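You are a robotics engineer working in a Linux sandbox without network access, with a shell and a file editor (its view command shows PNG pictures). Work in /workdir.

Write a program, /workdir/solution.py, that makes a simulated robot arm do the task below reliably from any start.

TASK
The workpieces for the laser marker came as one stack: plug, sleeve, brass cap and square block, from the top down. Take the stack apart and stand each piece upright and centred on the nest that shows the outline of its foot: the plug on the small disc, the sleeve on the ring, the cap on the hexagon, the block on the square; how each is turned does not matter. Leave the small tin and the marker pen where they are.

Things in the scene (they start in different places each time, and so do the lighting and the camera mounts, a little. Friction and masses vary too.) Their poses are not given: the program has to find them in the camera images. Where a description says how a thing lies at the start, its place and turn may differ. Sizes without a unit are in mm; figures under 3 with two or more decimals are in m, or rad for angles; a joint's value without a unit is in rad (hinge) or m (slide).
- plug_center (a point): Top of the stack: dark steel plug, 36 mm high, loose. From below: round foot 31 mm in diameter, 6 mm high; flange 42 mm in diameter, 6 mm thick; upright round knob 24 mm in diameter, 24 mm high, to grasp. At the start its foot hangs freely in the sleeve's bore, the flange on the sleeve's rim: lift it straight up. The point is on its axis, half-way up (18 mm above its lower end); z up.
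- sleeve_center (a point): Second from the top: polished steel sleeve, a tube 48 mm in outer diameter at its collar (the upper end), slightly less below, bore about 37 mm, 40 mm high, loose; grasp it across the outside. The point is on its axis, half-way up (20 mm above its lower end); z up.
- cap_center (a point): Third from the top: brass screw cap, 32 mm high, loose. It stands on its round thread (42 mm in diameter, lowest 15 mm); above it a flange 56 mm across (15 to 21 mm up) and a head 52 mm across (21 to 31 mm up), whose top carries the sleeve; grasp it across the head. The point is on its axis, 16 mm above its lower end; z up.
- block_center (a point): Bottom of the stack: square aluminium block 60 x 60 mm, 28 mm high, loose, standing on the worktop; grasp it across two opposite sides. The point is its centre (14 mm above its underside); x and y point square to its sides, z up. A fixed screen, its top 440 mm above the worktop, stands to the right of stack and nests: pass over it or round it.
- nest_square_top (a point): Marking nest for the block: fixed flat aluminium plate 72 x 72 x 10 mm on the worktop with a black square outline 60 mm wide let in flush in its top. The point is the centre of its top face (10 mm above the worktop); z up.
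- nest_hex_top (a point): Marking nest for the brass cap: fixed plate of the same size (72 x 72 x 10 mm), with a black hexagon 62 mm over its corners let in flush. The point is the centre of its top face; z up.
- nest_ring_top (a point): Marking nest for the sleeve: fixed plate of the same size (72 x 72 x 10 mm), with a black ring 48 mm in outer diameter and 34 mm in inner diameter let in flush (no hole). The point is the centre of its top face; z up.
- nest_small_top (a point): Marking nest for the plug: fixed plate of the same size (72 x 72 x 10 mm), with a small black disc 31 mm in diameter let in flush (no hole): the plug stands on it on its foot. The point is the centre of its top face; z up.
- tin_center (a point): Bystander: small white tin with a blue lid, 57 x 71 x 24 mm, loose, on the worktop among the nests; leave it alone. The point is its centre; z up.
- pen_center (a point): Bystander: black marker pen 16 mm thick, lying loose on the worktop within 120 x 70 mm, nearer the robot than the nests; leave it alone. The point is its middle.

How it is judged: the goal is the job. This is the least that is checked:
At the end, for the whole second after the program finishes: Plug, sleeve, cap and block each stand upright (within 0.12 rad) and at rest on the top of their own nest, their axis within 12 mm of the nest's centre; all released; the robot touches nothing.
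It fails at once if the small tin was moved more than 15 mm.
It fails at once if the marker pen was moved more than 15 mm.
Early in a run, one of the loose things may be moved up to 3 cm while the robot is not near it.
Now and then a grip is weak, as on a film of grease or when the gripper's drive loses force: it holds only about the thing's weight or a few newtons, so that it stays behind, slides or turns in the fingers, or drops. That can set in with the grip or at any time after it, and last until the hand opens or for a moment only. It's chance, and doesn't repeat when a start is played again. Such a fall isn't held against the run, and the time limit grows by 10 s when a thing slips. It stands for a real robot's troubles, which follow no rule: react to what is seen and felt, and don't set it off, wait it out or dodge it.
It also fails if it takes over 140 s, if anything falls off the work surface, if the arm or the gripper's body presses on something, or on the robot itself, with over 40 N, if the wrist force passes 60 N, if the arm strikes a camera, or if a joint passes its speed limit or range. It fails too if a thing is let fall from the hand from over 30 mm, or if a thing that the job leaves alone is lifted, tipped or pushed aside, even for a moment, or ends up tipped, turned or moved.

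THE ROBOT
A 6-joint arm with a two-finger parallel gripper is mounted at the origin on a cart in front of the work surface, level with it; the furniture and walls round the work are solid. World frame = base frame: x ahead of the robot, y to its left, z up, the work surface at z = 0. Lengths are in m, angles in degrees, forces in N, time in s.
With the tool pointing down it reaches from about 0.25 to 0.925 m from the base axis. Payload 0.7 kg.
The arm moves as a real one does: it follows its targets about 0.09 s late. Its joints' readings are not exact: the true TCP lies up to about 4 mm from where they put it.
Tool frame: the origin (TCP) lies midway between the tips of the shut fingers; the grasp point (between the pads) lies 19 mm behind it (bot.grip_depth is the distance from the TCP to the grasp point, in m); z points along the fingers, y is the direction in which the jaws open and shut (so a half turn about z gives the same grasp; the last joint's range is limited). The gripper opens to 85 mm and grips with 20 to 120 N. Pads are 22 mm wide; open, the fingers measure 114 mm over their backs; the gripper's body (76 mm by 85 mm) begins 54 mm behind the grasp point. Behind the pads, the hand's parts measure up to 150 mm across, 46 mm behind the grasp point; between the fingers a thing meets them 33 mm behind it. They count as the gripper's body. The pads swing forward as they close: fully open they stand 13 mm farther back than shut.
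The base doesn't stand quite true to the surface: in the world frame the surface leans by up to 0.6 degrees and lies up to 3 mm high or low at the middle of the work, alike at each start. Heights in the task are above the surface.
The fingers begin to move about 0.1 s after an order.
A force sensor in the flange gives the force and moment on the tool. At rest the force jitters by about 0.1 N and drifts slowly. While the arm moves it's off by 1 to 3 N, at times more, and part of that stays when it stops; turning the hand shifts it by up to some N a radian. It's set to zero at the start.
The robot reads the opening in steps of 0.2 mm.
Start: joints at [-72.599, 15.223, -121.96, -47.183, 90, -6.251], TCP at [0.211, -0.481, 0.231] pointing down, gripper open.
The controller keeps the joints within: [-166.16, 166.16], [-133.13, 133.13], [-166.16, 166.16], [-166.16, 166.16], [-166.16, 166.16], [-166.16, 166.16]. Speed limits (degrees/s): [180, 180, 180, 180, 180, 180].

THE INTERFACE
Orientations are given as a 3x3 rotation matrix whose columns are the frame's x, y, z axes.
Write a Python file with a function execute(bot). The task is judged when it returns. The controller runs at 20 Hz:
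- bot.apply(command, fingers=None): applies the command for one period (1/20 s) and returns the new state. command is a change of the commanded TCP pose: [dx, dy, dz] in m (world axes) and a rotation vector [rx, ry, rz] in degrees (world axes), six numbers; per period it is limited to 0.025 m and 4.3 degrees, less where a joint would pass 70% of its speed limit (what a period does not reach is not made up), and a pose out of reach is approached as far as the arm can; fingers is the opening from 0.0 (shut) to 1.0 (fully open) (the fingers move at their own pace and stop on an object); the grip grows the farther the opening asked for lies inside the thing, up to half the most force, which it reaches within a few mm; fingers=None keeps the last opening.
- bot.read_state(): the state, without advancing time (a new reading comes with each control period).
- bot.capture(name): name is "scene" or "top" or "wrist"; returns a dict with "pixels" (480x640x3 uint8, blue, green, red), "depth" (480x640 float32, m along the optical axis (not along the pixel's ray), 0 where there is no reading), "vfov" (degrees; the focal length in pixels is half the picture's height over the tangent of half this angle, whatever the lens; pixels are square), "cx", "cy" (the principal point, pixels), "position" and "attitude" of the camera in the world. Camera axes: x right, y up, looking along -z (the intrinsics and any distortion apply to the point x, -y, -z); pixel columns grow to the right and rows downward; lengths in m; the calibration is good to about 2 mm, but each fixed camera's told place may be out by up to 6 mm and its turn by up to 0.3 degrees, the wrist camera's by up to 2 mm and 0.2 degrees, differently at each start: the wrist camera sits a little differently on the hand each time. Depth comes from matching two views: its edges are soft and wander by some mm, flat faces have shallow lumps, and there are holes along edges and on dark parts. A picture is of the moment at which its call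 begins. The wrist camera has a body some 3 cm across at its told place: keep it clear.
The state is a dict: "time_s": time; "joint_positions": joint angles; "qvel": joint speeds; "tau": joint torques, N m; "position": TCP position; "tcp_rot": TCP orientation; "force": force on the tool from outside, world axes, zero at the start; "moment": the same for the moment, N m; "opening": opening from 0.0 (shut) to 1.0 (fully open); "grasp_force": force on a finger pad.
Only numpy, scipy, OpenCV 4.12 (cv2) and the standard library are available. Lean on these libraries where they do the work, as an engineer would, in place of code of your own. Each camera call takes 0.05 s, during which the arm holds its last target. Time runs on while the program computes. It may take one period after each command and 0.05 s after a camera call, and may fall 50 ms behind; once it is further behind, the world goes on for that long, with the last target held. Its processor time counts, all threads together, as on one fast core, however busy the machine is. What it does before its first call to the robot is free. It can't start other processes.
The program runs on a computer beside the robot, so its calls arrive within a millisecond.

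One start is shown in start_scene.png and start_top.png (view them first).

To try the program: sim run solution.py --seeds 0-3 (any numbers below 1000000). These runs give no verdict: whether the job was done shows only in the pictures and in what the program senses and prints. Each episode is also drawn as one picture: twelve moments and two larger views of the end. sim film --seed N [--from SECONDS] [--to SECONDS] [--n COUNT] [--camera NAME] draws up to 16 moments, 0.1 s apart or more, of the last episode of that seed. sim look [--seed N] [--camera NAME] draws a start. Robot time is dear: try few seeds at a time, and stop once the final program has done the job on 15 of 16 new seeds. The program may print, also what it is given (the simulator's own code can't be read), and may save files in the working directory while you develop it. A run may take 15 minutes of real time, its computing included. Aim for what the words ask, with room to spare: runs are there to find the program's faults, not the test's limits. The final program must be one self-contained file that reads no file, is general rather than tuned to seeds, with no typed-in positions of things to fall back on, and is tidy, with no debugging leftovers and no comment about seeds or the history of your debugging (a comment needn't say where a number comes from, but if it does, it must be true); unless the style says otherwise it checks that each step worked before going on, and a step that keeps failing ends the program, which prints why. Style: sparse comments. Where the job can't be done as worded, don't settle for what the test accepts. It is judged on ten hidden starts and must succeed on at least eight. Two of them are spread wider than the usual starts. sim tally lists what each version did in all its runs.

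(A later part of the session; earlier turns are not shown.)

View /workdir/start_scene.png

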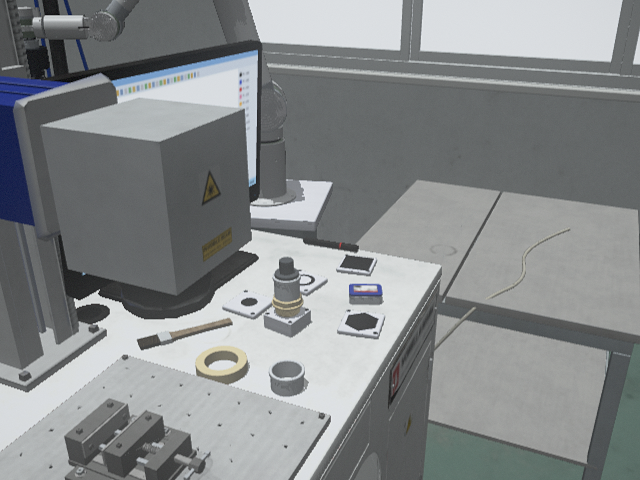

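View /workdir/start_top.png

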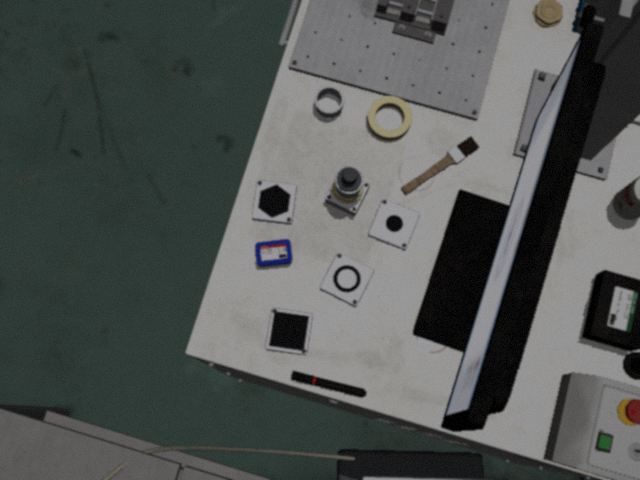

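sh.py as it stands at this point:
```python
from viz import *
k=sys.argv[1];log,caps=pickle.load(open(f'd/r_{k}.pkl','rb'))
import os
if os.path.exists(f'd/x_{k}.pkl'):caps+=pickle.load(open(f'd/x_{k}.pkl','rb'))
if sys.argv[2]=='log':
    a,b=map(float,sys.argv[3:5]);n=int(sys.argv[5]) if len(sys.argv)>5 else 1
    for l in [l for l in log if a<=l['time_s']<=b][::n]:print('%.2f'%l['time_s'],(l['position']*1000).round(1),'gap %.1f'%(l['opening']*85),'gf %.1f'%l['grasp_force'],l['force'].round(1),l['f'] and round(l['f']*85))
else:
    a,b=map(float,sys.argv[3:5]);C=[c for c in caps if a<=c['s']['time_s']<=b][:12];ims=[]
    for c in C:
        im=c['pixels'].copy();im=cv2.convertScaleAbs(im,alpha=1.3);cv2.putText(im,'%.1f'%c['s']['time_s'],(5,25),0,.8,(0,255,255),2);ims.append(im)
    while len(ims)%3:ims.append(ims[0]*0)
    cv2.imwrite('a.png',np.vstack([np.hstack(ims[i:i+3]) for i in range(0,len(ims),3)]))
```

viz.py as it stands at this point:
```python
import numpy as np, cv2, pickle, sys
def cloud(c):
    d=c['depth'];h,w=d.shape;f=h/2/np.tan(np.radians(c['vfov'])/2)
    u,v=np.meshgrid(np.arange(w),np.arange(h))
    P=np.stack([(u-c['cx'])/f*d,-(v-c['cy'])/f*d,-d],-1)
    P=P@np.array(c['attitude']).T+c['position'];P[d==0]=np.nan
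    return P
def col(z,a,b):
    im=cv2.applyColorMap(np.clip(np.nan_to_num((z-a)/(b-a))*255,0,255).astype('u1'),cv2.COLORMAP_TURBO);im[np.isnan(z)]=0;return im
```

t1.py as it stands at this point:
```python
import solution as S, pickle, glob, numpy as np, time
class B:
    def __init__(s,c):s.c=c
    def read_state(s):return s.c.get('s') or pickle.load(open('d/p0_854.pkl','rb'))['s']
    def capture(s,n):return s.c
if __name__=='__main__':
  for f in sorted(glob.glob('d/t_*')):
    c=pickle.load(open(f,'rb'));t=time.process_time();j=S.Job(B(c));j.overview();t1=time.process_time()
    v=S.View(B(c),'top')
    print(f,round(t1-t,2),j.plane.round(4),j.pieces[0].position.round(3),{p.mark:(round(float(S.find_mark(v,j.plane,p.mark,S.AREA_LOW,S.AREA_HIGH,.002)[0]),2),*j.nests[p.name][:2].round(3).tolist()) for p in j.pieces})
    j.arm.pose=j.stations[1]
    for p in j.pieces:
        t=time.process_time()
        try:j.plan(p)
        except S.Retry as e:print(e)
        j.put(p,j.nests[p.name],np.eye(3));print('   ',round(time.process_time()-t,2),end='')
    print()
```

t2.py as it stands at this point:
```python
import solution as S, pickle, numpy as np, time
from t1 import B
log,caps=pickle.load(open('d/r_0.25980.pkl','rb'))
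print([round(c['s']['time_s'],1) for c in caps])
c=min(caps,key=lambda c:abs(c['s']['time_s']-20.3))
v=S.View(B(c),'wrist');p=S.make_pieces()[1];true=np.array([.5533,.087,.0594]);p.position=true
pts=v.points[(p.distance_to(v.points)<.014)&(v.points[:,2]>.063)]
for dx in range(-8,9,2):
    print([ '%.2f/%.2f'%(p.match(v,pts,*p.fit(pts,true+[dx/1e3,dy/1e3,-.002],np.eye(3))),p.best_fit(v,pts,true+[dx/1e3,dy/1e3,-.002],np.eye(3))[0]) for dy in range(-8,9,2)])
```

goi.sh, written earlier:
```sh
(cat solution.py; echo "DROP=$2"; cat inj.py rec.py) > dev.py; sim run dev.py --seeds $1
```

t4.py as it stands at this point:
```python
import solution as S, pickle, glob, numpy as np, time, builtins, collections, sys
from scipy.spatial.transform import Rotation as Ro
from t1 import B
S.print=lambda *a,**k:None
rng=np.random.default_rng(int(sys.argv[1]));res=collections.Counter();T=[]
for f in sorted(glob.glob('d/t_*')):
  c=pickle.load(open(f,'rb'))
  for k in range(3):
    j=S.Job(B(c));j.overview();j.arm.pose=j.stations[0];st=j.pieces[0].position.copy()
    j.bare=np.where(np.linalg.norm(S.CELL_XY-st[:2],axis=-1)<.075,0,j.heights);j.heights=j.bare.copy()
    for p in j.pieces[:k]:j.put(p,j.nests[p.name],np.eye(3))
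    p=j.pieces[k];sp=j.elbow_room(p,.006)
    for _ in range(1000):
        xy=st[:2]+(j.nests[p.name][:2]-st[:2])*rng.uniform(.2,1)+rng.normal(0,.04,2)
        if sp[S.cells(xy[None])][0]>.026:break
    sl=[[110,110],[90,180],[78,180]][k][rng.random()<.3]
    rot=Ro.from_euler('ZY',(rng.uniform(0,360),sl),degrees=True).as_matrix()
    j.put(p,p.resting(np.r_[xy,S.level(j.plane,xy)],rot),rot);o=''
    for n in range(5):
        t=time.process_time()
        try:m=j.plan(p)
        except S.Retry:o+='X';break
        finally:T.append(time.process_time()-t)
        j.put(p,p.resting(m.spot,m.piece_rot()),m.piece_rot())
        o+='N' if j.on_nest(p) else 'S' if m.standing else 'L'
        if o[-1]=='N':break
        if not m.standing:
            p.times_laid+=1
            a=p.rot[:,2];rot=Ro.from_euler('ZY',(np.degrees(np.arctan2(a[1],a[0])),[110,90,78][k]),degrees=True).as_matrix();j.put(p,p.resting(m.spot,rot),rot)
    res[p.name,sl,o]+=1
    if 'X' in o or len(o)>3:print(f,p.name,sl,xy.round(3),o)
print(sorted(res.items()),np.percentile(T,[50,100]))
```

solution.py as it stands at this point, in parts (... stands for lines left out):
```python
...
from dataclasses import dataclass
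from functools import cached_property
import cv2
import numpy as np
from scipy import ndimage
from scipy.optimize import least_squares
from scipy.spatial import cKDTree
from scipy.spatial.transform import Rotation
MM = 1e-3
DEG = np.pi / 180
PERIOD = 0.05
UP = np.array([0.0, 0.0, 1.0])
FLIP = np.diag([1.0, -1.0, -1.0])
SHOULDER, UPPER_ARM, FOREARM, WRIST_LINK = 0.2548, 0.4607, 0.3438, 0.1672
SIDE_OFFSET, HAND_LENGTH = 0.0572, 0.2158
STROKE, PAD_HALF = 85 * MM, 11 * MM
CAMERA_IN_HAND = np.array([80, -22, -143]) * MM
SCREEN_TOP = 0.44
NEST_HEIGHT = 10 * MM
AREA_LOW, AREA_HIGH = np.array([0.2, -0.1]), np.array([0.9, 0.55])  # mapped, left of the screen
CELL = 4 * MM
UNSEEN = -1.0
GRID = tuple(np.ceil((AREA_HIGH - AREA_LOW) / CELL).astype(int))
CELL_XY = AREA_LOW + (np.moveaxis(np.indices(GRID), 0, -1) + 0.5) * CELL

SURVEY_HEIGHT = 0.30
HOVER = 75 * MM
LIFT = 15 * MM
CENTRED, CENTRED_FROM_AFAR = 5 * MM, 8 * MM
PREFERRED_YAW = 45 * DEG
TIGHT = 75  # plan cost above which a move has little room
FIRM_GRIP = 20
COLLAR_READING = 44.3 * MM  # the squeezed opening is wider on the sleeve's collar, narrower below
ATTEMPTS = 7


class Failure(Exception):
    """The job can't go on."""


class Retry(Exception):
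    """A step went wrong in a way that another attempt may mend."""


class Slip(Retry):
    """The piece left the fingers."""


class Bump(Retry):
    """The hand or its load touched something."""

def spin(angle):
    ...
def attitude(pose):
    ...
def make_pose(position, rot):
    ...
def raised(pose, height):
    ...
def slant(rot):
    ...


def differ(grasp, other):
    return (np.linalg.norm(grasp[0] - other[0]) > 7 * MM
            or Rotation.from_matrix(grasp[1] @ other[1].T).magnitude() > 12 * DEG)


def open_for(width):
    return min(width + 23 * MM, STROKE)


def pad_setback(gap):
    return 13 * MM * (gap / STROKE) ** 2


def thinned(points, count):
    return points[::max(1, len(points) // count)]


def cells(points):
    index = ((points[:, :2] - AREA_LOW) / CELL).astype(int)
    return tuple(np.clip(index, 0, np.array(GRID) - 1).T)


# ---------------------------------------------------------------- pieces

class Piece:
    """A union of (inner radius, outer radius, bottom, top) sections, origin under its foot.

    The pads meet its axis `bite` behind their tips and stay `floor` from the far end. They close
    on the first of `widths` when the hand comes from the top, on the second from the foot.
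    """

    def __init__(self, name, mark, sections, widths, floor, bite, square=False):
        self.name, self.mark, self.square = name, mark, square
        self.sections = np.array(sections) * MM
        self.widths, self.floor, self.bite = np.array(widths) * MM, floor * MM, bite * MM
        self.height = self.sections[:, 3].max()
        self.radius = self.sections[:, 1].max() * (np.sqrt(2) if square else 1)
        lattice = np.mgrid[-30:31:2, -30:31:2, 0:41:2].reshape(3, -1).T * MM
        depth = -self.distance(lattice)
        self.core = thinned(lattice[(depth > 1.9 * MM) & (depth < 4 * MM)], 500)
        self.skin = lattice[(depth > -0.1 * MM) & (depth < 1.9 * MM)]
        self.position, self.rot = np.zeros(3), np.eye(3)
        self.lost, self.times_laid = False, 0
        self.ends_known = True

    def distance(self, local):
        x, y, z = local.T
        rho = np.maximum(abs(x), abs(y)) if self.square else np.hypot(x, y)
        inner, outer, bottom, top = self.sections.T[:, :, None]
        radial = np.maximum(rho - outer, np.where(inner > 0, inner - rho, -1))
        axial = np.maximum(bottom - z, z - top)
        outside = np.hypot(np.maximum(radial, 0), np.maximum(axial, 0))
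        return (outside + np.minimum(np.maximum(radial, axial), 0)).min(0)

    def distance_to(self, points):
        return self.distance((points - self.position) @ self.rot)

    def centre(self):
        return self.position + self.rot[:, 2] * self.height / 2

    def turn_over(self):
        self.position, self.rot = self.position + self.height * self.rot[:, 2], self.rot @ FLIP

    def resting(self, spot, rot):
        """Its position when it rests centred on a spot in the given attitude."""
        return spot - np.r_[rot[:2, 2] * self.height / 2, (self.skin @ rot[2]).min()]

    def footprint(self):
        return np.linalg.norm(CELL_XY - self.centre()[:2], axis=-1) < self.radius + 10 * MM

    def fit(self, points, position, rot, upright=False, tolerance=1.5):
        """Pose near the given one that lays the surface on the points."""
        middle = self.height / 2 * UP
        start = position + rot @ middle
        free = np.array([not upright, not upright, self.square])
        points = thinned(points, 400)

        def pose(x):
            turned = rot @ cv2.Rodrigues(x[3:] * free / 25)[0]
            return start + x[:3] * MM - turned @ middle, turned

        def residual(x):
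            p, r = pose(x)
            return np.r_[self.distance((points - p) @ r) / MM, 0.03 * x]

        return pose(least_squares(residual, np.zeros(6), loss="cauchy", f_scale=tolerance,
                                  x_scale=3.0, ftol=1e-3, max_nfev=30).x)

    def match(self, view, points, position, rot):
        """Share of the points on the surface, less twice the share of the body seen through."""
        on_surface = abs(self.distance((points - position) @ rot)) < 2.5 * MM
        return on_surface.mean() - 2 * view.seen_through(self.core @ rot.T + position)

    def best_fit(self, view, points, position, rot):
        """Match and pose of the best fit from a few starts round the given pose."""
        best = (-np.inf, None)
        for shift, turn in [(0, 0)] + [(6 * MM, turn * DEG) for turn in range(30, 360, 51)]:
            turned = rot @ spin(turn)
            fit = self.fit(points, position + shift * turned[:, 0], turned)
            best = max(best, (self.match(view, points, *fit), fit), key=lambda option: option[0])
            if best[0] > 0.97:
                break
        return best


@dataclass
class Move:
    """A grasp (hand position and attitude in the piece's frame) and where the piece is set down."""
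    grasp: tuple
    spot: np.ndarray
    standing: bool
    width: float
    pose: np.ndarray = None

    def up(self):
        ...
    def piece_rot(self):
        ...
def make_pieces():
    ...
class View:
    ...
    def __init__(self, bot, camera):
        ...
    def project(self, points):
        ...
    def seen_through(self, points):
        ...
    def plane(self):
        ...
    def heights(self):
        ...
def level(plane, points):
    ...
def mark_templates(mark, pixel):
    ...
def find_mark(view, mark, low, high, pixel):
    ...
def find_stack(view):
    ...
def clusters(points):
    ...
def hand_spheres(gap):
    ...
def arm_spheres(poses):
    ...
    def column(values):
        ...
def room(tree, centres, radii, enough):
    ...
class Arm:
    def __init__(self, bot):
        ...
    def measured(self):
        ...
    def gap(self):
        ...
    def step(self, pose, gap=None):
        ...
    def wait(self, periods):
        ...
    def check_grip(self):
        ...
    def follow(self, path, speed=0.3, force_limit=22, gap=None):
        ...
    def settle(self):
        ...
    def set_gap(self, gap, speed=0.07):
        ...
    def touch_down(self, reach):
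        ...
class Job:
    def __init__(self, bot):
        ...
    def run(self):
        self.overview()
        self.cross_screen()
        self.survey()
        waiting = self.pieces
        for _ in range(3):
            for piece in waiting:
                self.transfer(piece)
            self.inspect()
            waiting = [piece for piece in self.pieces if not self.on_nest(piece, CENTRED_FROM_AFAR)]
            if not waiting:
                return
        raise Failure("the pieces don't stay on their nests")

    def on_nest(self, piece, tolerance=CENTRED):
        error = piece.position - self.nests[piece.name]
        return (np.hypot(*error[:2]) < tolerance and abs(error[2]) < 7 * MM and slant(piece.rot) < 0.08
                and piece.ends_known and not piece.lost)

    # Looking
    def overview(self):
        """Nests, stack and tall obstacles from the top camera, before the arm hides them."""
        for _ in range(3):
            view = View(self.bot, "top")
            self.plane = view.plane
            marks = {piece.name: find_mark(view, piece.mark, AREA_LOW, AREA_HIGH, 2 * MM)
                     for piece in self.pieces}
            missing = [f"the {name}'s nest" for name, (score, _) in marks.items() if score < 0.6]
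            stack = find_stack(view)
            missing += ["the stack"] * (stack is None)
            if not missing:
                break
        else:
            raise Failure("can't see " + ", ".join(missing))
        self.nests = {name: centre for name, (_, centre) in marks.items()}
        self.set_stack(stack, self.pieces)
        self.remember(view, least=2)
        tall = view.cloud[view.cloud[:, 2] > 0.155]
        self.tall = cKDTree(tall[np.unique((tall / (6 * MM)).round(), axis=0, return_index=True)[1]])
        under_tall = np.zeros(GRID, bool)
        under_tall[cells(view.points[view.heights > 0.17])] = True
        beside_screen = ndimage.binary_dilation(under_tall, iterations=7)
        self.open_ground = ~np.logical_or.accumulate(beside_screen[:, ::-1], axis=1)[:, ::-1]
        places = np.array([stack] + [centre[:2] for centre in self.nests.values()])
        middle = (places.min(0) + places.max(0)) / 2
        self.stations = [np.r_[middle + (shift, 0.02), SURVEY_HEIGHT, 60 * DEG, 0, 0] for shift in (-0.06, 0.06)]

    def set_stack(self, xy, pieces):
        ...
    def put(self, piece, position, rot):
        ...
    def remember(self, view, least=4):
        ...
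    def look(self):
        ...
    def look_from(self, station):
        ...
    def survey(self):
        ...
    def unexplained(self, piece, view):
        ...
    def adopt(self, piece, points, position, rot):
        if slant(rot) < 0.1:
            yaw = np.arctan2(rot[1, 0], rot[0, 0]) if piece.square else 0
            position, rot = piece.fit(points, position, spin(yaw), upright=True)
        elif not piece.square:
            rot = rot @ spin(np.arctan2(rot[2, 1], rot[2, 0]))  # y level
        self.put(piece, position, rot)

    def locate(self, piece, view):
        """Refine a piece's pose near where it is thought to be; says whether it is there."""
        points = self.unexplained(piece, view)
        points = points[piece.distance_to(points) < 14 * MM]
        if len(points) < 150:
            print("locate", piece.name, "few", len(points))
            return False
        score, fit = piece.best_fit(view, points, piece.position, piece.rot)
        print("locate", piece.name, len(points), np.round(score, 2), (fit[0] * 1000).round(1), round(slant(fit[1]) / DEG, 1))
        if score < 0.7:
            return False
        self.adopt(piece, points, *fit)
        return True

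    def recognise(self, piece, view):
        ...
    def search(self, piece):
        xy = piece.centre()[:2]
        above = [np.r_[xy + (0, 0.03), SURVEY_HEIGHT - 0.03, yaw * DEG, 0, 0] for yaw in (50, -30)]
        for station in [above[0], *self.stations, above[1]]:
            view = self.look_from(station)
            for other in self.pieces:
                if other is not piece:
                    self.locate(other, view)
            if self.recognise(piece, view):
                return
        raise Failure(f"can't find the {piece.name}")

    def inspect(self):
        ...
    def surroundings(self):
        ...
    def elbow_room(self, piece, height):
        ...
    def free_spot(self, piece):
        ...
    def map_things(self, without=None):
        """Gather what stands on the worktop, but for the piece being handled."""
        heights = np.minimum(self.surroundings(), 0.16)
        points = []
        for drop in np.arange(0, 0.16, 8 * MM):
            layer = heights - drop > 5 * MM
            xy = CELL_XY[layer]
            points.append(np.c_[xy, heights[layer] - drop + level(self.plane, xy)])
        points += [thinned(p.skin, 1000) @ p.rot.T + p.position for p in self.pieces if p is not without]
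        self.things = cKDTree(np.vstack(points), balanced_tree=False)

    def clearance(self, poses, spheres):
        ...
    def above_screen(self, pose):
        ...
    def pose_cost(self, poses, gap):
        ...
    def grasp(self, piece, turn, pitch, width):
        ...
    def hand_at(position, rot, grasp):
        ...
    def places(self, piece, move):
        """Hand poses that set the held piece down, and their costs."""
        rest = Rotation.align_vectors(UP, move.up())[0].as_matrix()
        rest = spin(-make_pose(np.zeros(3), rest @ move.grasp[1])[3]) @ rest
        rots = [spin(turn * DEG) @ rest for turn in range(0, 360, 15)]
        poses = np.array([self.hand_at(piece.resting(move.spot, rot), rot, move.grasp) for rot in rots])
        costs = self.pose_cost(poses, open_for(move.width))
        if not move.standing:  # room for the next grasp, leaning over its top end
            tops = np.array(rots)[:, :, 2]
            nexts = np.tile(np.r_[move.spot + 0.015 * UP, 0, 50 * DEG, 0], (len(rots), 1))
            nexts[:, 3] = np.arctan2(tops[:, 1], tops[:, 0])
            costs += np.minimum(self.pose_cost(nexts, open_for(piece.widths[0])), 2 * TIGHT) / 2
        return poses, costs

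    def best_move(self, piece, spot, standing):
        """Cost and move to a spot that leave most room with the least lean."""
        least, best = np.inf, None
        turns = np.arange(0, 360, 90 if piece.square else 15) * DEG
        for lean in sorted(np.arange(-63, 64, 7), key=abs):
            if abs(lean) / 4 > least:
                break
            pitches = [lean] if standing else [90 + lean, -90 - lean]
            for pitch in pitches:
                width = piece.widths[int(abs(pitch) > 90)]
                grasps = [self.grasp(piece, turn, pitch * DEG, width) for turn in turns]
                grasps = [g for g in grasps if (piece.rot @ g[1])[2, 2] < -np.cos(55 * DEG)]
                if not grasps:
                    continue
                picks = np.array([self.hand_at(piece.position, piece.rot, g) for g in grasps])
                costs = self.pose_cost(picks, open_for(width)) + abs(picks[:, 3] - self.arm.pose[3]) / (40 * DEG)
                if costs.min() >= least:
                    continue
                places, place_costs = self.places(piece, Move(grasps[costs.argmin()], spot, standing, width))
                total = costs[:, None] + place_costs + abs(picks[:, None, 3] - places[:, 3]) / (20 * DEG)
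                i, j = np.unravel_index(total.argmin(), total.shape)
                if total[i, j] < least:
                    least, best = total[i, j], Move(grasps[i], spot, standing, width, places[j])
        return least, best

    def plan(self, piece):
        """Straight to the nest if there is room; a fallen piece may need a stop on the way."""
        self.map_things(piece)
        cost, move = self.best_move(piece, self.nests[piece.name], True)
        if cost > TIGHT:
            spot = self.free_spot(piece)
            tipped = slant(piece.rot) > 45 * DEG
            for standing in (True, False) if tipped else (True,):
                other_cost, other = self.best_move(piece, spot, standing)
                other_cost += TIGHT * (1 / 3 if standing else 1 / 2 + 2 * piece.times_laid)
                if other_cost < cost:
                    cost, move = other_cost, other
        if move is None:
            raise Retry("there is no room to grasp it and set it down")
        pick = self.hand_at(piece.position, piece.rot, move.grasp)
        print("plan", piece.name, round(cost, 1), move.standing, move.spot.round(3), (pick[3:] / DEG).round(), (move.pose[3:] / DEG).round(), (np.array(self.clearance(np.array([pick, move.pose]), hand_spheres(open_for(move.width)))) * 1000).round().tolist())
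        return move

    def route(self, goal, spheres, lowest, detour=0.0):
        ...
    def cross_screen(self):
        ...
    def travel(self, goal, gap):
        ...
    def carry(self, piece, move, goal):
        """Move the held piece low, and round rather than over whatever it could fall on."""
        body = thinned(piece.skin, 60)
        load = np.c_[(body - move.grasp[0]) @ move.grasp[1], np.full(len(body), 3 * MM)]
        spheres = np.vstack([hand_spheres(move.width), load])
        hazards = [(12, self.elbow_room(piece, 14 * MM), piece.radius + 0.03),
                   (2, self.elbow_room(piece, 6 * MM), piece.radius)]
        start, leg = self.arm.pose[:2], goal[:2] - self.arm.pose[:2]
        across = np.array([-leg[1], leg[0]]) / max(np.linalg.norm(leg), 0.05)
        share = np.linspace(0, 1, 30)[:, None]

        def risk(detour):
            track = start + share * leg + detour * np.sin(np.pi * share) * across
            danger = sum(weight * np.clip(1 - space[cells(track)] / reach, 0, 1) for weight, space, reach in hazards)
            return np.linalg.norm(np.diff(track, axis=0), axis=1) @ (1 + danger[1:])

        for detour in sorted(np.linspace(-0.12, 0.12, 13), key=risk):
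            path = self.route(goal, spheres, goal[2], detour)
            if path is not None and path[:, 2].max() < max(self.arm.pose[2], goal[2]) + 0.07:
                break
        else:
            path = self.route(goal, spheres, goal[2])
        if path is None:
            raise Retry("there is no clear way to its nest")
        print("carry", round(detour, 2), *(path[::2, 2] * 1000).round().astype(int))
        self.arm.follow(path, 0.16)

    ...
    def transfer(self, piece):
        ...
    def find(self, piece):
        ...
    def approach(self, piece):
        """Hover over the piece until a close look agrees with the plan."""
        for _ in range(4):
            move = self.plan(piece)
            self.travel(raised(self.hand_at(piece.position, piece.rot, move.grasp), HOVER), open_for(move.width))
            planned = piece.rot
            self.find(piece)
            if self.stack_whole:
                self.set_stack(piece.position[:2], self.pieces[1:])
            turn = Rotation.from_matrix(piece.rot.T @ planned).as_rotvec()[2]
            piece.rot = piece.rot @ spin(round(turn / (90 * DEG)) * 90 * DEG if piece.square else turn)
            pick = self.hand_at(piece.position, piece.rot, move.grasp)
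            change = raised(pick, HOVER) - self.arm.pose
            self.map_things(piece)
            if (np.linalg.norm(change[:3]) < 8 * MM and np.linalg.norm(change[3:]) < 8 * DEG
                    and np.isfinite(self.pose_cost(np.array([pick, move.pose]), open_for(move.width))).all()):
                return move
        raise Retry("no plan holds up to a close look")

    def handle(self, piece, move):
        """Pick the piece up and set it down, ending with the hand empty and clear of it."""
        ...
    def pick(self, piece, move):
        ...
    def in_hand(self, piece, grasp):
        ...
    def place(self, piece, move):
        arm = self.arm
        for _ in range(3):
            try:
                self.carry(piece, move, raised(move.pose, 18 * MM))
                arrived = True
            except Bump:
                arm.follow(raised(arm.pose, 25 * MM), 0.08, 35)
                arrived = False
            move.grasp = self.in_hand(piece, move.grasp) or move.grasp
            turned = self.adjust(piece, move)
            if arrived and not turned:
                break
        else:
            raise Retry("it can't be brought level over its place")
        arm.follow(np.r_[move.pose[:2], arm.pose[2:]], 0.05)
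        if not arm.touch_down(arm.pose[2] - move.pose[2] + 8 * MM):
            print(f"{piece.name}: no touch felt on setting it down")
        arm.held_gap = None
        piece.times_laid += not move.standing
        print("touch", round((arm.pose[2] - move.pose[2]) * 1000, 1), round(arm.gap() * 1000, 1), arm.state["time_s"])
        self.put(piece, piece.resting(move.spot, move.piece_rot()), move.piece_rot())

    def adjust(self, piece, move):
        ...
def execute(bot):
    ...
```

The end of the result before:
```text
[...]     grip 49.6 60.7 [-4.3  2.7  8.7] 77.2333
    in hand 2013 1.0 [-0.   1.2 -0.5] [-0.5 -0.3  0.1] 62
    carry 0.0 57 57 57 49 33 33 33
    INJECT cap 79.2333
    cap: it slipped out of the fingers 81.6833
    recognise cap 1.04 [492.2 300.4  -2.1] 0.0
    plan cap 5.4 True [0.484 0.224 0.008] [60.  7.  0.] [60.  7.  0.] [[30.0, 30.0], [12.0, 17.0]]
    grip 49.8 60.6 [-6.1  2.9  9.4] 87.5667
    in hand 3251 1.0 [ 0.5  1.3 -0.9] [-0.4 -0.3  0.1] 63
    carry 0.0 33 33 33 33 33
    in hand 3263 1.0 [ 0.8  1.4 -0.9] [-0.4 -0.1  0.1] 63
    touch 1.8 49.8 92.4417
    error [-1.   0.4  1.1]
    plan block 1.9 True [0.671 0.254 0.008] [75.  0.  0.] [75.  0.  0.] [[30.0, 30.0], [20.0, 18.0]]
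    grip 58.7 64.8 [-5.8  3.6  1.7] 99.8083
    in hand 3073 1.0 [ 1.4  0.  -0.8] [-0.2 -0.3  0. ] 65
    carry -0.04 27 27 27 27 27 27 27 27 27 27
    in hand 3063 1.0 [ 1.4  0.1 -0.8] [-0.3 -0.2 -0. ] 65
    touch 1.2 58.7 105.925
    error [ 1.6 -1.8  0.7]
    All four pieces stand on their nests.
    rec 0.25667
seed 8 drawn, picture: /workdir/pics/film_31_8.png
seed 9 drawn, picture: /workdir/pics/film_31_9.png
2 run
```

```bash
cd /workdir; python3 sh.py 0.26788 im 46 62; cp a.png b.png; python3 sh.py 0.26148 im 15 18; python3 -c "
import cv2,numpy as np
cv2.imwrite('a.png',np.vstack([cv2.imread('b.png'),cv2.imread('a.png')]))"; cp d/r_0.26788.pkl d/k8.pkl; cp d/r_0.26148.pkl d/k5b.pkl
```

View /workdir/a.png

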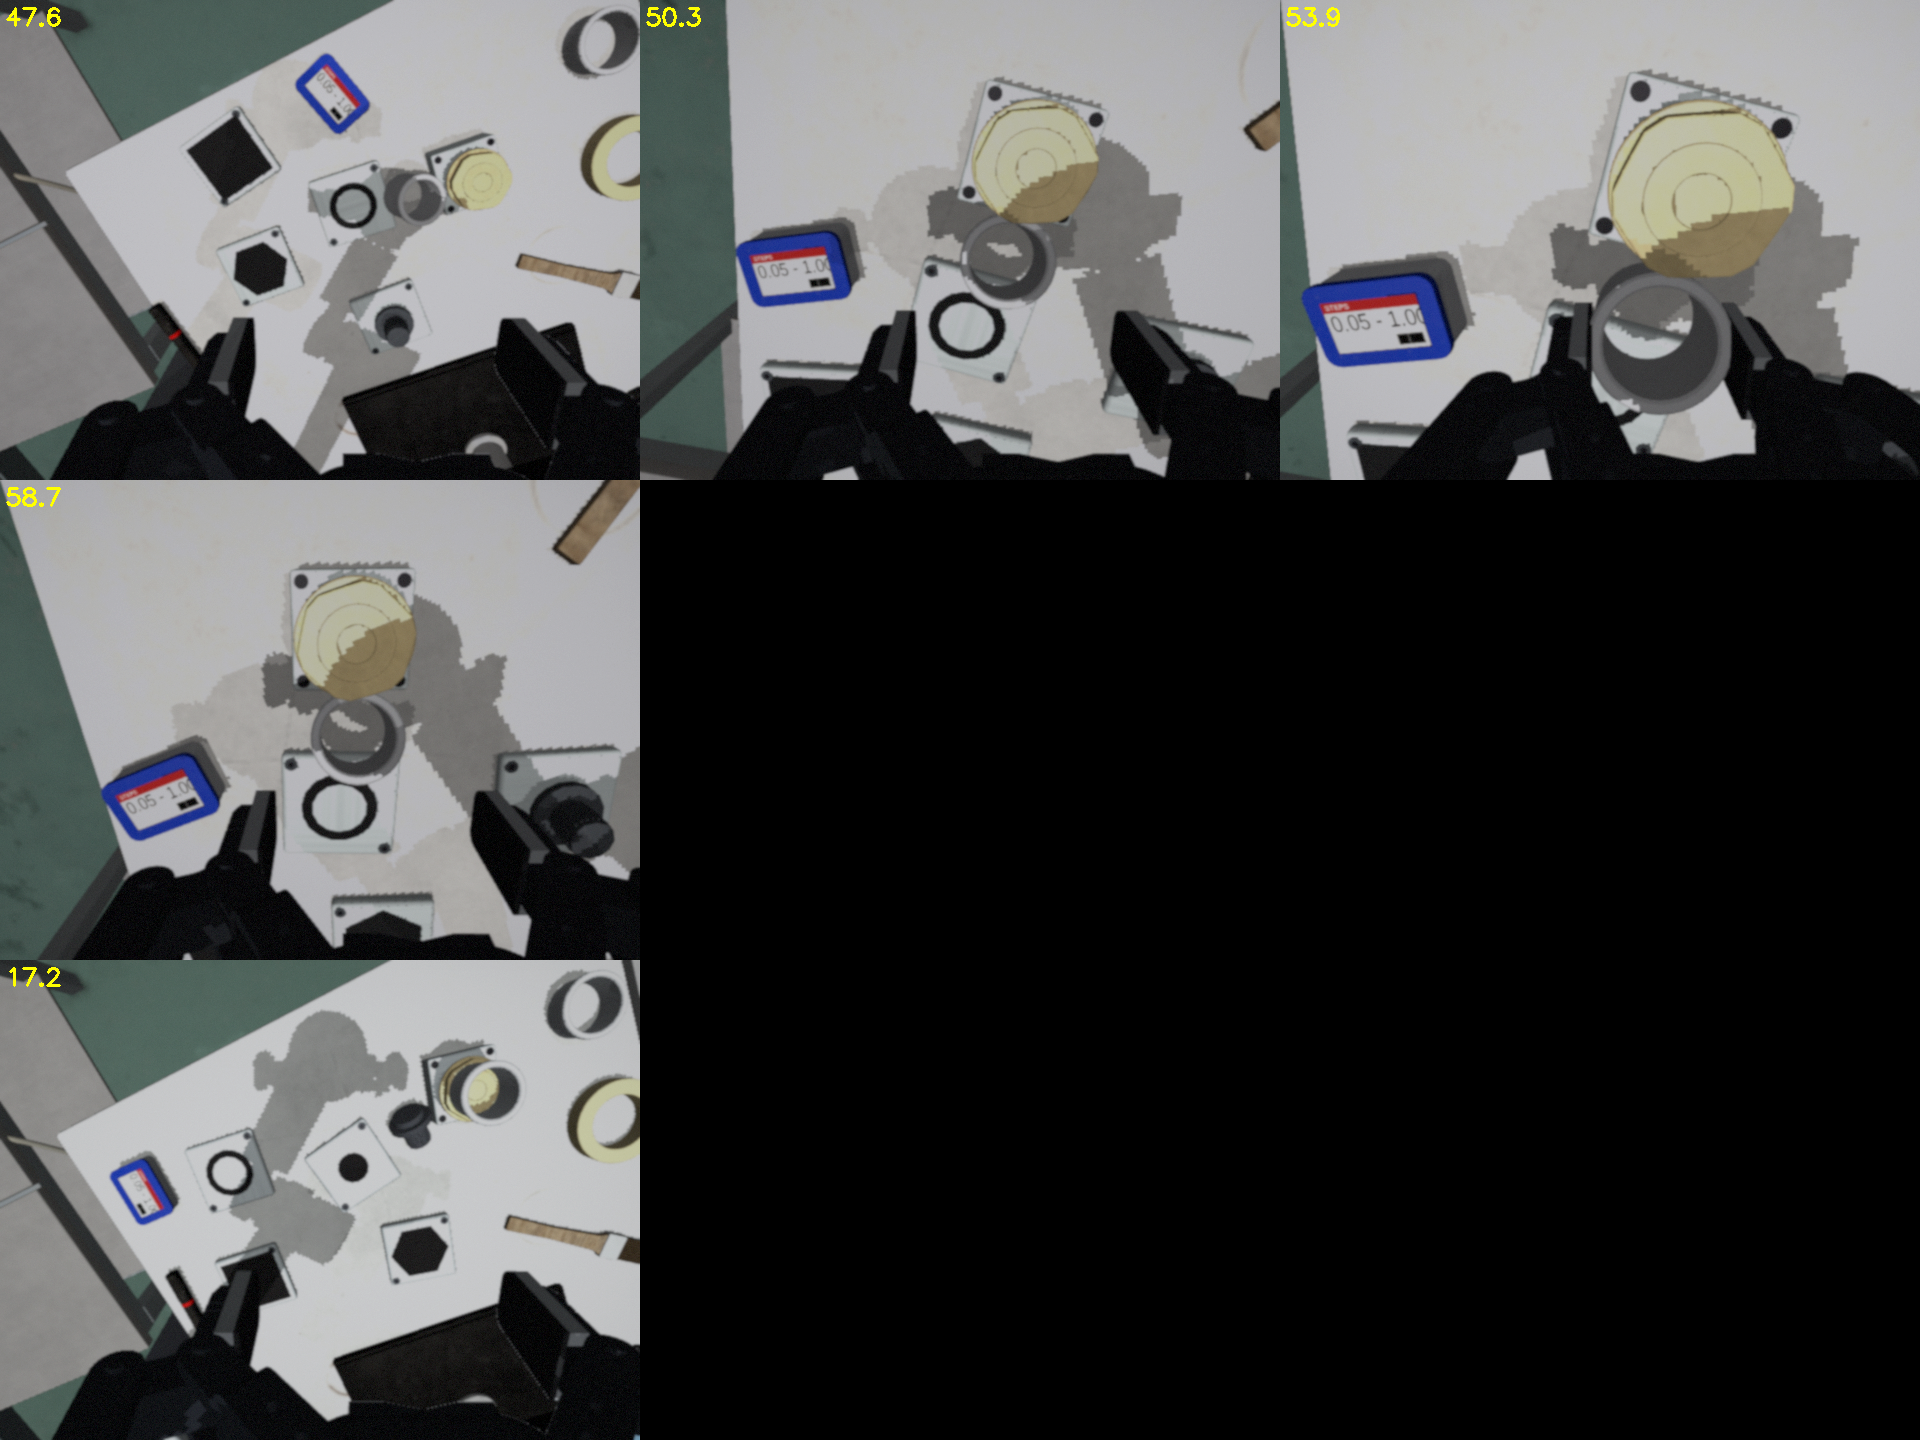

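```bash
cd /workdir; cat > t6.py <<'E'
import solution as S, pickle, numpy as np, time,cv2
from viz import col
from t1 import B
log,caps=pickle.load(open('d/k8.pkl','rb'))
c=min(caps,key=lambda c:abs(c['s']['time_s']-53.9));v=S.View(B(c),'wrist');p=S.make_pieces()[1]
tcp,hand=c['s']['position'],c['s']['tcp_rot'];L=(v.points-tcp)@hand
m=(np.linalg.norm(L,axis=1)<.065)&(abs(L[:,1])<.029)&(v.points[:,2]>.015);L=L[m]*1000
im=np.zeros((600,1200,3),'u1');cc=col(L[:,2:3],-40,30)[:,0]
for q,k in zip(L,cc):
    cv2.circle(im,(int(300+q[1]*4),int(300-q[0]*4)),0,k.tolist());cv2.circle(im,(int(900+q[0]*4),int(300+q[2]*4)),0,k.tolist())
cv2.imwrite('a.png',im)
P=v.points[m][L[:,0]<29];rot=hand@S.attitude(np.r_[0,0,0,0,-14*S.DEG,0]).T
s,f=p.best_fit(v,P,tcp-.013*rot[:,2],rot);print(s,len(P),len(L),v.seen_through(p.core@f[1].T+f[0]))
E
python3 t6.py
```

View /workdir/a.png

```text
0.9762446297700278 7914 21575 0.0
```

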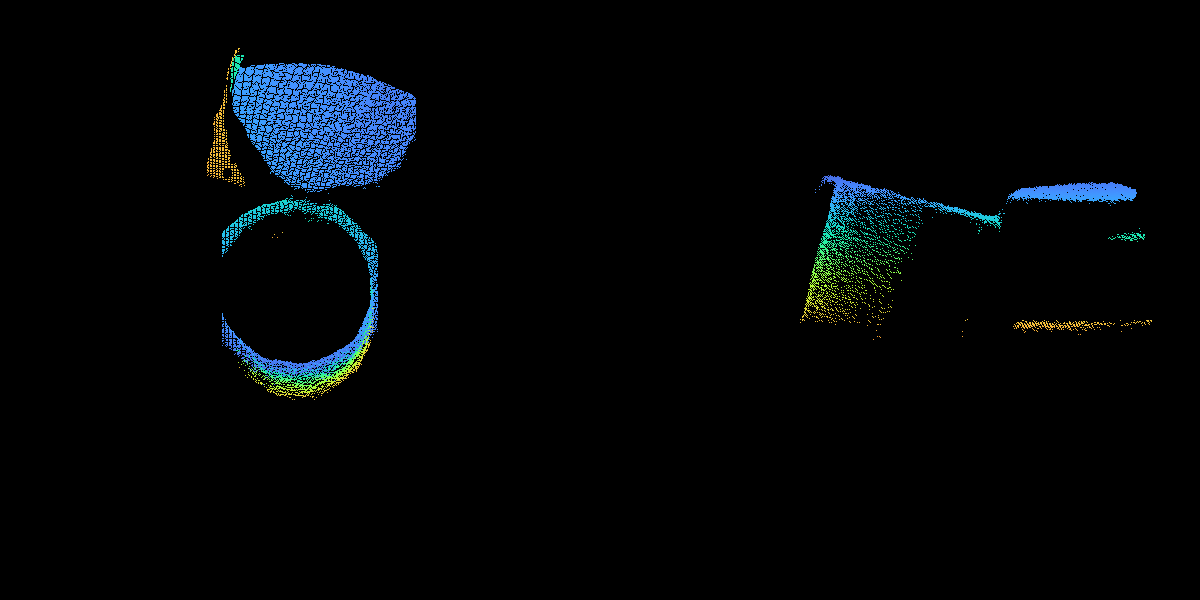

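```bash
cd /workdir; python3 - <<'E'
s=open('solution.py').read()
def rep(a,b,n=1):
    global s
    assert s.count(a)==n,(a,s.count(a))
    s=s.replace(a,b)
def between(a,b,new):
    global s
    i=s.index(a);j=s.index(b,i);s=s[:i]+new+s[j:]
rep("def cells(points):","""def spaced(points, spacing):
    return points[np.unique((points / spacing).round(), axis=0, return_index=True)[1]]


def cells(points):""")
rep("self.core = thinned(lattice[(depth > 1.9 * MM) & (depth < 4 * MM)], 500)","self.core = spaced(lattice[(depth > 1.9 * MM) & (depth < 4 * MM)], 5 * MM)")
rep("        self.position, self.rot = np.zeros(3)","        self.shell = spaced(self.skin, 3 * MM)\n        self.position, self.rot = np.zeros(3)")
rep("thinned(p.skin, 1000)","p.shell");rep("thinned(piece.skin, 60)","spaced(piece.skin, 14 * MM)")
rep("""        tall = view.cloud[view.cloud[:, 2] > 0.155]
        self.tall = cKDTree(tall[np.unique((tall / (6 * MM)).round(), axis=0, return_index=True)[1]])
""","""        self.tall = cKDTree(spaced(view.cloud[view.cloud[:, 2] > 0.155], 6 * MM))
""")
rep("def open_for(width):\n    return min(width + 23 * MM, STROKE)\n\n\n","")
rep("    width: float\n","    width: float\n    gap: float\n")
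s=s.replace("open_for(move.width)","move.gap").replace("open_for(piece.widths[0])","piece.widths[0] + 15 * MM").replace("open_for(width)","gap")
rep("def best_move(self, piece, spot, standing):","def best_move(self, piece, spot, standing, slack):")
rep("""                grasps = [self.grasp(""","""                gap = width + slack
                grasps = [self.grasp(""")
rep("standing, width))","standing, width, gap))");rep("standing, width, places","standing, width, gap, places")
rep("""        least, best = np.inf, None
""","""        least, best = np.inf, None
        if any(other.distance_to(spot + np.outer((0.01, 0.03), UP)).min() < piece.radius
               for other in self.pieces if other is not piece):
            return least, best
""")
between("        cost, move = self.best_move(piece, self.nests","        pick = self.hand_at(piece.position, piece.rot, move.grasp)\n        print(\"plan\"","""        nest = self.nests[piece.name]
        cost, move = self.best_move(piece, nest, True, SLACK)
        if cost > TIGHT:
            spot = self.free_spot(piece)
            options = [(nest, True, 0)]
            if piece.stops < 3:
                options.append((spot, True, 25))
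                if slant(piece.rot) > 45 * DEG:
                    options.append((spot, False, 40 + 100 * piece.stops))
            for target, standing, penalty in options:
                for slack, extra in ((SLACK, penalty), (SLACK / 2, penalty + 20)):
                    if extra < cost:
                        other_cost, other = self.best_move(piece, target, standing, slack)
                        if other_cost + extra < cost:
                            cost, move = other_cost + extra, other
        if move is None:
            raise NoRoom("there is no room to grasp it and set it down")
""")
rep("times_laid = False","stops = False");rep("piece.times_laid += not move.standing","piece.stops += move.spot is not self.nests[piece.name]")
rep("PREFERRED_YAW = ","SLACK = 23 * MM  # how much wider than the piece the fingers open\nPREFERRED_YAW = ")
rep("class Slip(",'''class NoRoom(Exception):
    """The piece can't be moved while other things stand where they do."""


class Slip(''')
between("        for _ in range(3):\n            for piece in waiting","    def on_nest",'''        for _ in range(4):
            for piece in waiting:
                try:
                    if not self.covered(piece):
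                        self.transfer(piece)
                except NoRoom as reason:
                    print(f"{piece.name}: {reason}; trying again after the others")
            self.inspect()
            waiting = [piece for piece in self.pieces if not self.on_nest(piece, CENTRED_FROM_AFAR)]
            if not waiting:
                return
        raise Failure("could not place: " + ", ".join(piece.name for piece in waiting))

    def covered(self, piece):
        return any(other.position[2] > piece.position[2] + 0.75 * piece.height and slant(piece.rot) < 0.2
                   and np.hypot(*(other.centre() - piece.centre())[:2]) < 0.7 * piece.radius
                   for other in self.pieces if other is not piece)

''')
rep("def locate(self, piece, view):","def locate(self, piece, view, least=0.7):");rep("if score < 0.7:\n            return False","if score < least:\n            return False")
rep("""                    self.locate(other, view)
            if self.recognise(piece, view):""","""                    self.locate(other, view, least=0.9)
            if not piece.lost and self.locate(piece, view) or self.recognise(piece, view):""")
open('solution.py','w').write(s)
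E
sed -i 's/except S.Retry/except S.NoRoom/; s/p.times_laid+=1/pass/; s/^        o+=.N. if/        p.stops+=1\n&/' t4.py
for i in 0 1 3; do OMP_NUM_THREADS=1 python3 t4.py $i & done; wait;python3 t5.py 2>&1| grep recog; python3 t2.py | tail -3
sh goi.sh 5 "dict(plug=.045)" > out.txt;sh goi.sh 8 "dict(sleeve=.045,cap=.045)" >> out.txt;sh goi.sh 10 "dict(plug=.04,sleeve=.035,cap=.035)" >> out.txt; grep -v -e "^    locate .* \(0.9\|1.0\|few\)" out.txt | cut -c1-170
```

```text
d/t_0.24731.pkl plug 110 [0.42  0.251] X
[(('cap', 78, 'LN'), 4), (('cap', 78, 'N'), 7), (('cap', 180, 'LN'), 1), (('plug', 110, 'LN'), 5), (('plug', 110, 'N'), 6), (('plug', 110, 'X'), 1), (('sleeve', 90, 'LN'), 3), (('sleeve', 90, 'N'), 5), (('sleeve', 180, 'LN'), 4)] [0.20016667 1.47203332]
[(('cap', 78, 'LN'), 2), (('cap', 78, 'N'), 5), (('cap', 180, 'LN'), 5), (('plug', 110, 'LN'), 10), (('plug', 110, 'N'), 2), (('sleeve', 90, 'LN'), 1), (('sleeve', 90, 'N'), 6), (('sleeve', 180, 'LN'), 5)] [0.21246122 1.38045058]
d/t_0.25558.pkl sleeve 90 [0.599 0.176] X
[(('cap', 78, 'N'), 6), (('cap', 180, 'LN'), 6), (('plug', 110, 'LLN'), 1), (('plug', 110, 'LN'), 7), (('plug', 110, 'N'), 4), (('sleeve', 90, 'LN'), 2), (('sleeve', 90, 'N'), 4), (('sleeve', 90, 'X'), 1), (('sleeve', 180, 'LLN'), 1), (('sleeve', 180, 'LN'), 4)] [0.20889194 1.42224504]
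recognise plug 0.98 [544.9 332.7  19.6] 110.4
recognise cap 1.02 [568.1 169.8  14.2] 71.1
recognise cap 1.01 [569.3 168.8  13.8] 72.5
recognise cap 1.0 [570.  169.   13.7] 70.6
['1.00/1.00', '1.00/1.00', '1.00/1.00', '0.68/1.00', '0.68/1.00', '0.68/1.00', '0.81/1.00', '0.81/1.00', '0.81/0.82']
['0.68/1.00', '0.68/1.00', '0.68/1.00', '0.68/1.00', '0.68/1.00', '0.68/1.00', '0.80/1.00', '0.81/0.86', '0.67/0.86']
['0.68/1.00', '0.68/1.00', '0.68/1.00', '0.68/1.00', '0.68/1.00', '0.68/0.83', '0.75/0.86', '0.80/0.86', '0.80/1.00']
seed 5: ran (88.39 s, 3.59 s of it while the program computed)
  peaks (forces smoothed over 0.04 s; joint_speed as a share of its limit): {'wrist_N': 13.22, 'joint_speed': 0.7}
  printed:
    top error [ 3.3 -1.  -8.1] [2, 2, 2, 2] [[0.0, -1.0, 0.0], [2.0, 1.0, -0.0], [-1.0, -1.0, 0.0], [-0.0, 3.0, -1.0]]
    plan plug 0.4 True [0.55  0.248 0.006] [45.  0.  0.] [45.  0.  0.] [[30.0, 30.0], [15.0, 19.0]]
    plan plug 0.0 True [0.55  0.248 0.006] [45.  0.  0.] [45.  0.  0.] [[30.0, 30.0], [16.0, 19.0]]
    grip 21.8 58.6 [-1.1 -5.   2.3] 11.3083
    in hand 3638 1.0 [0.2 0.5 0.5] [ 0.1  0.2 -0. ] 59
    carry 0.0 127 127 127 83 39 39
    INJECT plug 13.3083
    plug: it slipped out of the fingers 15.7583
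    locate block 1696 0.84 [673.5 246.4  -3.5] 1.4
    recognise plug 0.95 [612.1 273.4  18.4] 109.8
    plan plug 76.8 False [ 0.55   0.338 -0.005] [-44. -14. -15.] [ 45. -35.   0.] [[30.0, 30.0], [10.0, 13.0]]
    grip 37.8 59.6 [-2.5  0.9  2.3] 23.8833
    in hand 2407 1.0 [0.1 0.3 0.4] [-0.7 -0.8  1. ] 60
    carry -0.12 111 95 39 31 23 23 23
    in hand 3340 1.0 [-0.1  0.5  0.3] [-0.3 -0.8  0.4] 60
    touch 0.2 37.8 30.525
    error [-3.9 -6.8 24.5]
    plan plug 33.2 True [0.55  0.248 0.006] [45. 54. -0.] [-30. -56.  -0.] [[30.0, 30.0], [20.0, 20.0]]
    grip 21.1 59.9 [ 3.1 -1.4  2.2] 37.8417
    in hand 3785 1.0 [0.1 0.4 0.1] [ 0.1 -0.8  0.2] 60
    carry 0.0 52 52 52 52 52 52 52 52 52
    in hand 3622 1.0 [-0.1 -0.1  0.1] [ 0.6 -0.7  0.9] 60
    touch 0.7 21.1 44.3583
    error [-0.9 -0.8  1.7]
    plan sleeve 1.9 True [0.451 0.324 0.005] [45.  0.  0.] [45.  0.  0.] [[30.0, 30.0], [20.0, 20.0]]
    grip 45.1 60.5 [-1.3 -5.1  4.6] 51.4167
    in hand 2354 1.0 [0.  0.7 0.4] [-0.2 -0.8  0. ] 61
    carry -0.06 92 92 84 36 36 36 36 36 36 36
    in hand 3933 1.0 [0.  0.8 0.3] [-0.4 -0.7 -0. ] 61
    touch 0.6 45.1 57.6667
    error [-0.7 -0.2  1. ]
    plan cap 12.8 True [0.548 0.13  0.007] [60. 21.  0.] [75. 21.  0.] [[30.0, 30.0], [20.0, 19.0]]
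    grip 49.3 60.2 [-2.2 -2.9 12.4] 64.3333
    in hand 1845 1.0 [0.1 0.5 0.6] [-0.  -0.8  0. ] 62
    carry 0.06 58 58 50 34 34 34 34 34
    in hand 3681 1.0 [0.1 0.3 0.6] [-0.3 -0.8  0.1] 62
    touch 0.8 49.3 70.0
    error [ 0.3 -0.3  1.6]
    plan block 11.8 True [0.387 0.214 0.006] [57. 21.  0.] [60. 21.  0.] [[30.0, 30.0], [20.0, 19.0]]
    grip 58.5 65.8 [-1.9 -4.5 13.7] 76.55
    in hand 3081 1.0 [0.2 0.1 0.4] [-0.2 -0.6  0.1] 65
    carry 0.04 29 29 37 69 69 69 61 45 29 29 29 29
    in hand 3064 1.0 [0.1 0.  0.3] [-0.1 -0.9  0. ] 65
    touch 0.3 58.5 83.0333
    error [-0.3  0.8  1.3]
    All four pieces stand on their nests.
    rec 0.26148
seed 5 drawn, picture: /workdir/pics/film_32_5.png
1 run
seed 8: ran (81.25 s, 2.6 s of it while the program computed)
  peaks (forces smoothed over 0.04 s; joint_speed as a share of its limit): {'wrist_N': 9.05, 'joint_speed': 0.5}
  printed:
    top error [ 2.5 -1.   5.7] [2, 2, 2, 2] [[-2.0, 0.0, -0.0], [-1.0, 0.0, -0.0], [1.0, 1.0, 0.0], [2.0, -1.0, 0.0]]
    plan plug 16.1 True [0.493 0.127 0.01 ] [60. 28.  0.] [60. 28. -0.] [[30.0, 30.0], [17.0, 20.0]]
    grip 21.6 58.6 [8.9 5.8 1.4] 11.7167
    in hand 1631 1.0 [-0.2 -0.5 -0.6] [-0.2 -0.2  0.1] 59
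    carry 0.02 137 137 137 81 65 49 49 49
    in hand 5359 1.0 [-0.1 -0.6 -0.6] [-0.2 -0.1  0.1] 59
    touch 0.7 21.6 17.5167
    error [0.  0.2 0.3]
    plan sleeve 0.4 True [0.54  0.253 0.009] [45.  0.  0.] [45.  0.  0.] [[30.0, 30.0], [20.0, 20.0]]
    grip 45.3 60.6 [7.8 3.8 4.5] 23.95
    in hand 2425 1.0 [-0.  -0.3 -0.6] [-0.4 -0.5  0. ] 61
    carry 0.0 88 88 88 72 40
    INJECT sleeve 25.7
    sleeve: it slipped out of the fingers 28.15
    locate block 2060 0.61 [ 6.266e+02  2.178e+02 -2.000e-01] 2.4
    recognise sleeve 1.05 [580.5 244.2   5.1] 20.2
    plan sleeve 12.1 True [0.54  0.253 0.009] [-34.  13.  -5.] [-30.  -7.   0.] [[30.0, 30.0], [13.0, 20.0]]
    grip 44.9 60.4 [ 4.  -0.7  5.8] 35.2833
    in hand 1435 1.0 [ 0.  -0.5 -0.6] [0. 0. 0.] 61
    carry 0.0 74 58 50 42
    in hand 3249 1.0 [-0.2 -0.5 -0.8] [ 0.  -0.3  0. ] 61
    touch -0.7 44.9 40.5333
    error [ 0.4  0.6 -0.5]
    plan cap 1.9 True [0.423 0.262 0.009] [45.  0.  0.] [45.  0.  0.] [[30.0, 30.0], [17.0, 17.0]]
    grip 49.6 60.8 [8.2 3.8 6.6] 47.3583
    in hand 2389 1.0 [ 0.4 -0.7 -0.4] [-0.3 -0.2  0. ] 62
    carry -0.08 56 56 56 56 56 56 56 32 32
    INJECT cap 50.2917
    cap: it slipped out of the fingers 52.7417
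    recognise cap 1.04 [440.1 280.7   8.7] 0.0
    plan cap 0.1 True [0.423 0.262 0.009] [45.  0.  0.] [45.  0.  0.] [[30.0, 30.0], [17.0, 17.0]]
    grip 49.3 61.5 [8.3 2.8 3.7] 58.3417
    in hand 3393 1.0 [ 0.1 -0.7 -0.6] [-0.5 -0.3  0. ] 62
    carry 0.0 32 32 32
    in hand 3363 1.0 [ 0.2 -0.  -0.6] [-0.4 -0.4  0. ] 62
    touch 0.6 49.3 62.9667
    error [0.1 0.4 0.3]
    plan block 3.5 True [0.478 0.366 0.008] [69.  0.  0.] [60.  0.  0.] [[27.0, 30.0], [13.0, 15.0]]
    grip 58.7 64.8 [8.  6.1 3.2] 69.6
    in hand 3017 1.0 [-0.1  0.6 -0.4] [-0.2 -0.4 -0. ] 65
    carry -0.02 27 59 67 67 67 67 43 27 27
    in hand 3029 1.0 [-0.1 -0.3 -0.4] [-0.2 -0.4  0. ] 65
    touch -0.2 58.7 75.8083
    error [0.7 0.5 0.1]
    All four pieces stand on their nests.
    rec 0.26788
seed 8 drawn, picture: /workdir/pics/film_33_8.png
1 run
seed 10: ran (86.89 s, 4.39 s of it while the program computed)
  peaks (forces smoothed over 0.04 s; joint_speed as a share of its limit): {'wrist_N': 27.51, 'joint_speed': 0.51}
  printed:
    top error [ 6.8  3.2 -1.6] [2, 2, 2, 2] [[-0.0, 1.0, -1.0], [2.0, 0.0, 0.0], [-2.0, -0.0, -0.0], [0.0, -3.0, 1.0]]
    plan plug 6.7 True [0.396 0.24  0.007] [60.  7.  0.] [60.  7.  0.] [[30.0, 30.0], [16.0, 20.0]]
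    grip 21.8 58.7 [ 2.1 -2.3  2.7] 10.5083
    in hand 2369 1.0 [ 0.  -1.5  0. ] [-0.1 -1.3  0. ] 26
    carry 0.0 130 130 130 106 50 42
    INJECT plug 12.45
    plug: it slipped out of the fingers 14.9
    recognise plug 1.03 [434.5 234.3   4.3] 31.6
    plan plug 30.9 True [0.396 0.24  0.007] [ -8. -11.  -8.] [-45. -42.   0.] [[30.0, 30.0], [8.0, 20.0]]
    grip 21.6 58.7 [ 0.5 -2.9  2.2] 21.9
    in hand 604 1.0 [ 0.6 -2.4  0.6] [0.3 0.7 0.3] 59
    carry 0.0 96 68 48 48
    in hand 3630 1.0 [ 0.4 -2.9  0.4] [0.4 0.8 0.3] 59
    touch -2.1 21.6 27.7833
    error [-0.4 -1.3 -1.3]
    plan sleeve 5.8 True [0.435 0.376 0.006] [45.  7. -0.] [45.  7.  0.] [[30.0, 30.0], [20.0, 20.0]]
    grip 44.9 60.3 [ 0.5 -2.8  6.8] 35.5333
    in hand 2644 1.0 [ 0.  -1.2  0.5] [-0.  -0.7  0. ] 61
    carry 0.02 87 87 87 63 39 39 39 39
    INJECT sleeve 37.925
    in hand 3103 0.82 [-6.5 -1.1 14.5] [-0.3 -1.   0. ] 60
    touch 3.2 41.8 40.0833
    error [-0.2  0.1 -0. ]
    plan cap 14.0 True [0.519 0.123 0.008] [45. 28. -0.] [45. 28. -0.] [[30.0, 30.0], [18.0, 18.0]]
    grip 49.8 59.2 [-2.5 -3.1 21. ] 46.4833
    in hand 1714 1.0 [ 0.4 -1.3  0.8] [-0.  -0.4  0. ] 62
    carry 0.0 53 53 53 37 37
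    INJECT cap 48.1333
    cap: it slipped out of the fingers 50.5333
    recognise cap 1.01 [550.8 171.1  15.9] 72.6
    plan cap 50.5 True [0.519 0.123 0.008] [59. 16. 15.] [-60. -56.  -0.] [[30.0, 30.0], [5.0, 14.0]]
    grip 49.8 65.1 [ 2.6 -0.9 18.2] 57.1417
    in hand 3157 1.0 [-0.5 -1.8  1.9] [-0.4 -0.1 -0.5] 62
    carry -0.12 194 250 298 338 370 402 410 402 346
    in hand 3155 1.0 [-0.7 -0.8  1.7] [-0.3 -0.1 -0.5] 62
    touch -2.5 49.8 67.775
    error [ 0.   0.5 -1. ]
    plan block 4.7 True [0.613 0.236 0.007] [3. 0. 0.] [-0.  0.  0.] [[30.0, 30.0], [13.0, 15.0]]
    grip 58.7 64.1 [ 0.9 -1.9  3.7] 75.7833
    in hand 3305 1.0 [0.5 0.1 0.6] [-0.2 -0.1  0. ] 65
    carry 0.0 26 26 26 26 26 26
    in hand 3302 1.0 [ 0.5 -0.   0.6] [-0.2 -0.1  0. ] 65
    touch -0.1 58.7 81.075
    error [-0.3 -0.2  0.8]
    All four pieces stand on their nests.
    rec 0.25778
seed 10 drawn, picture: /workdir/pics/film_34_10.png
1 run
```

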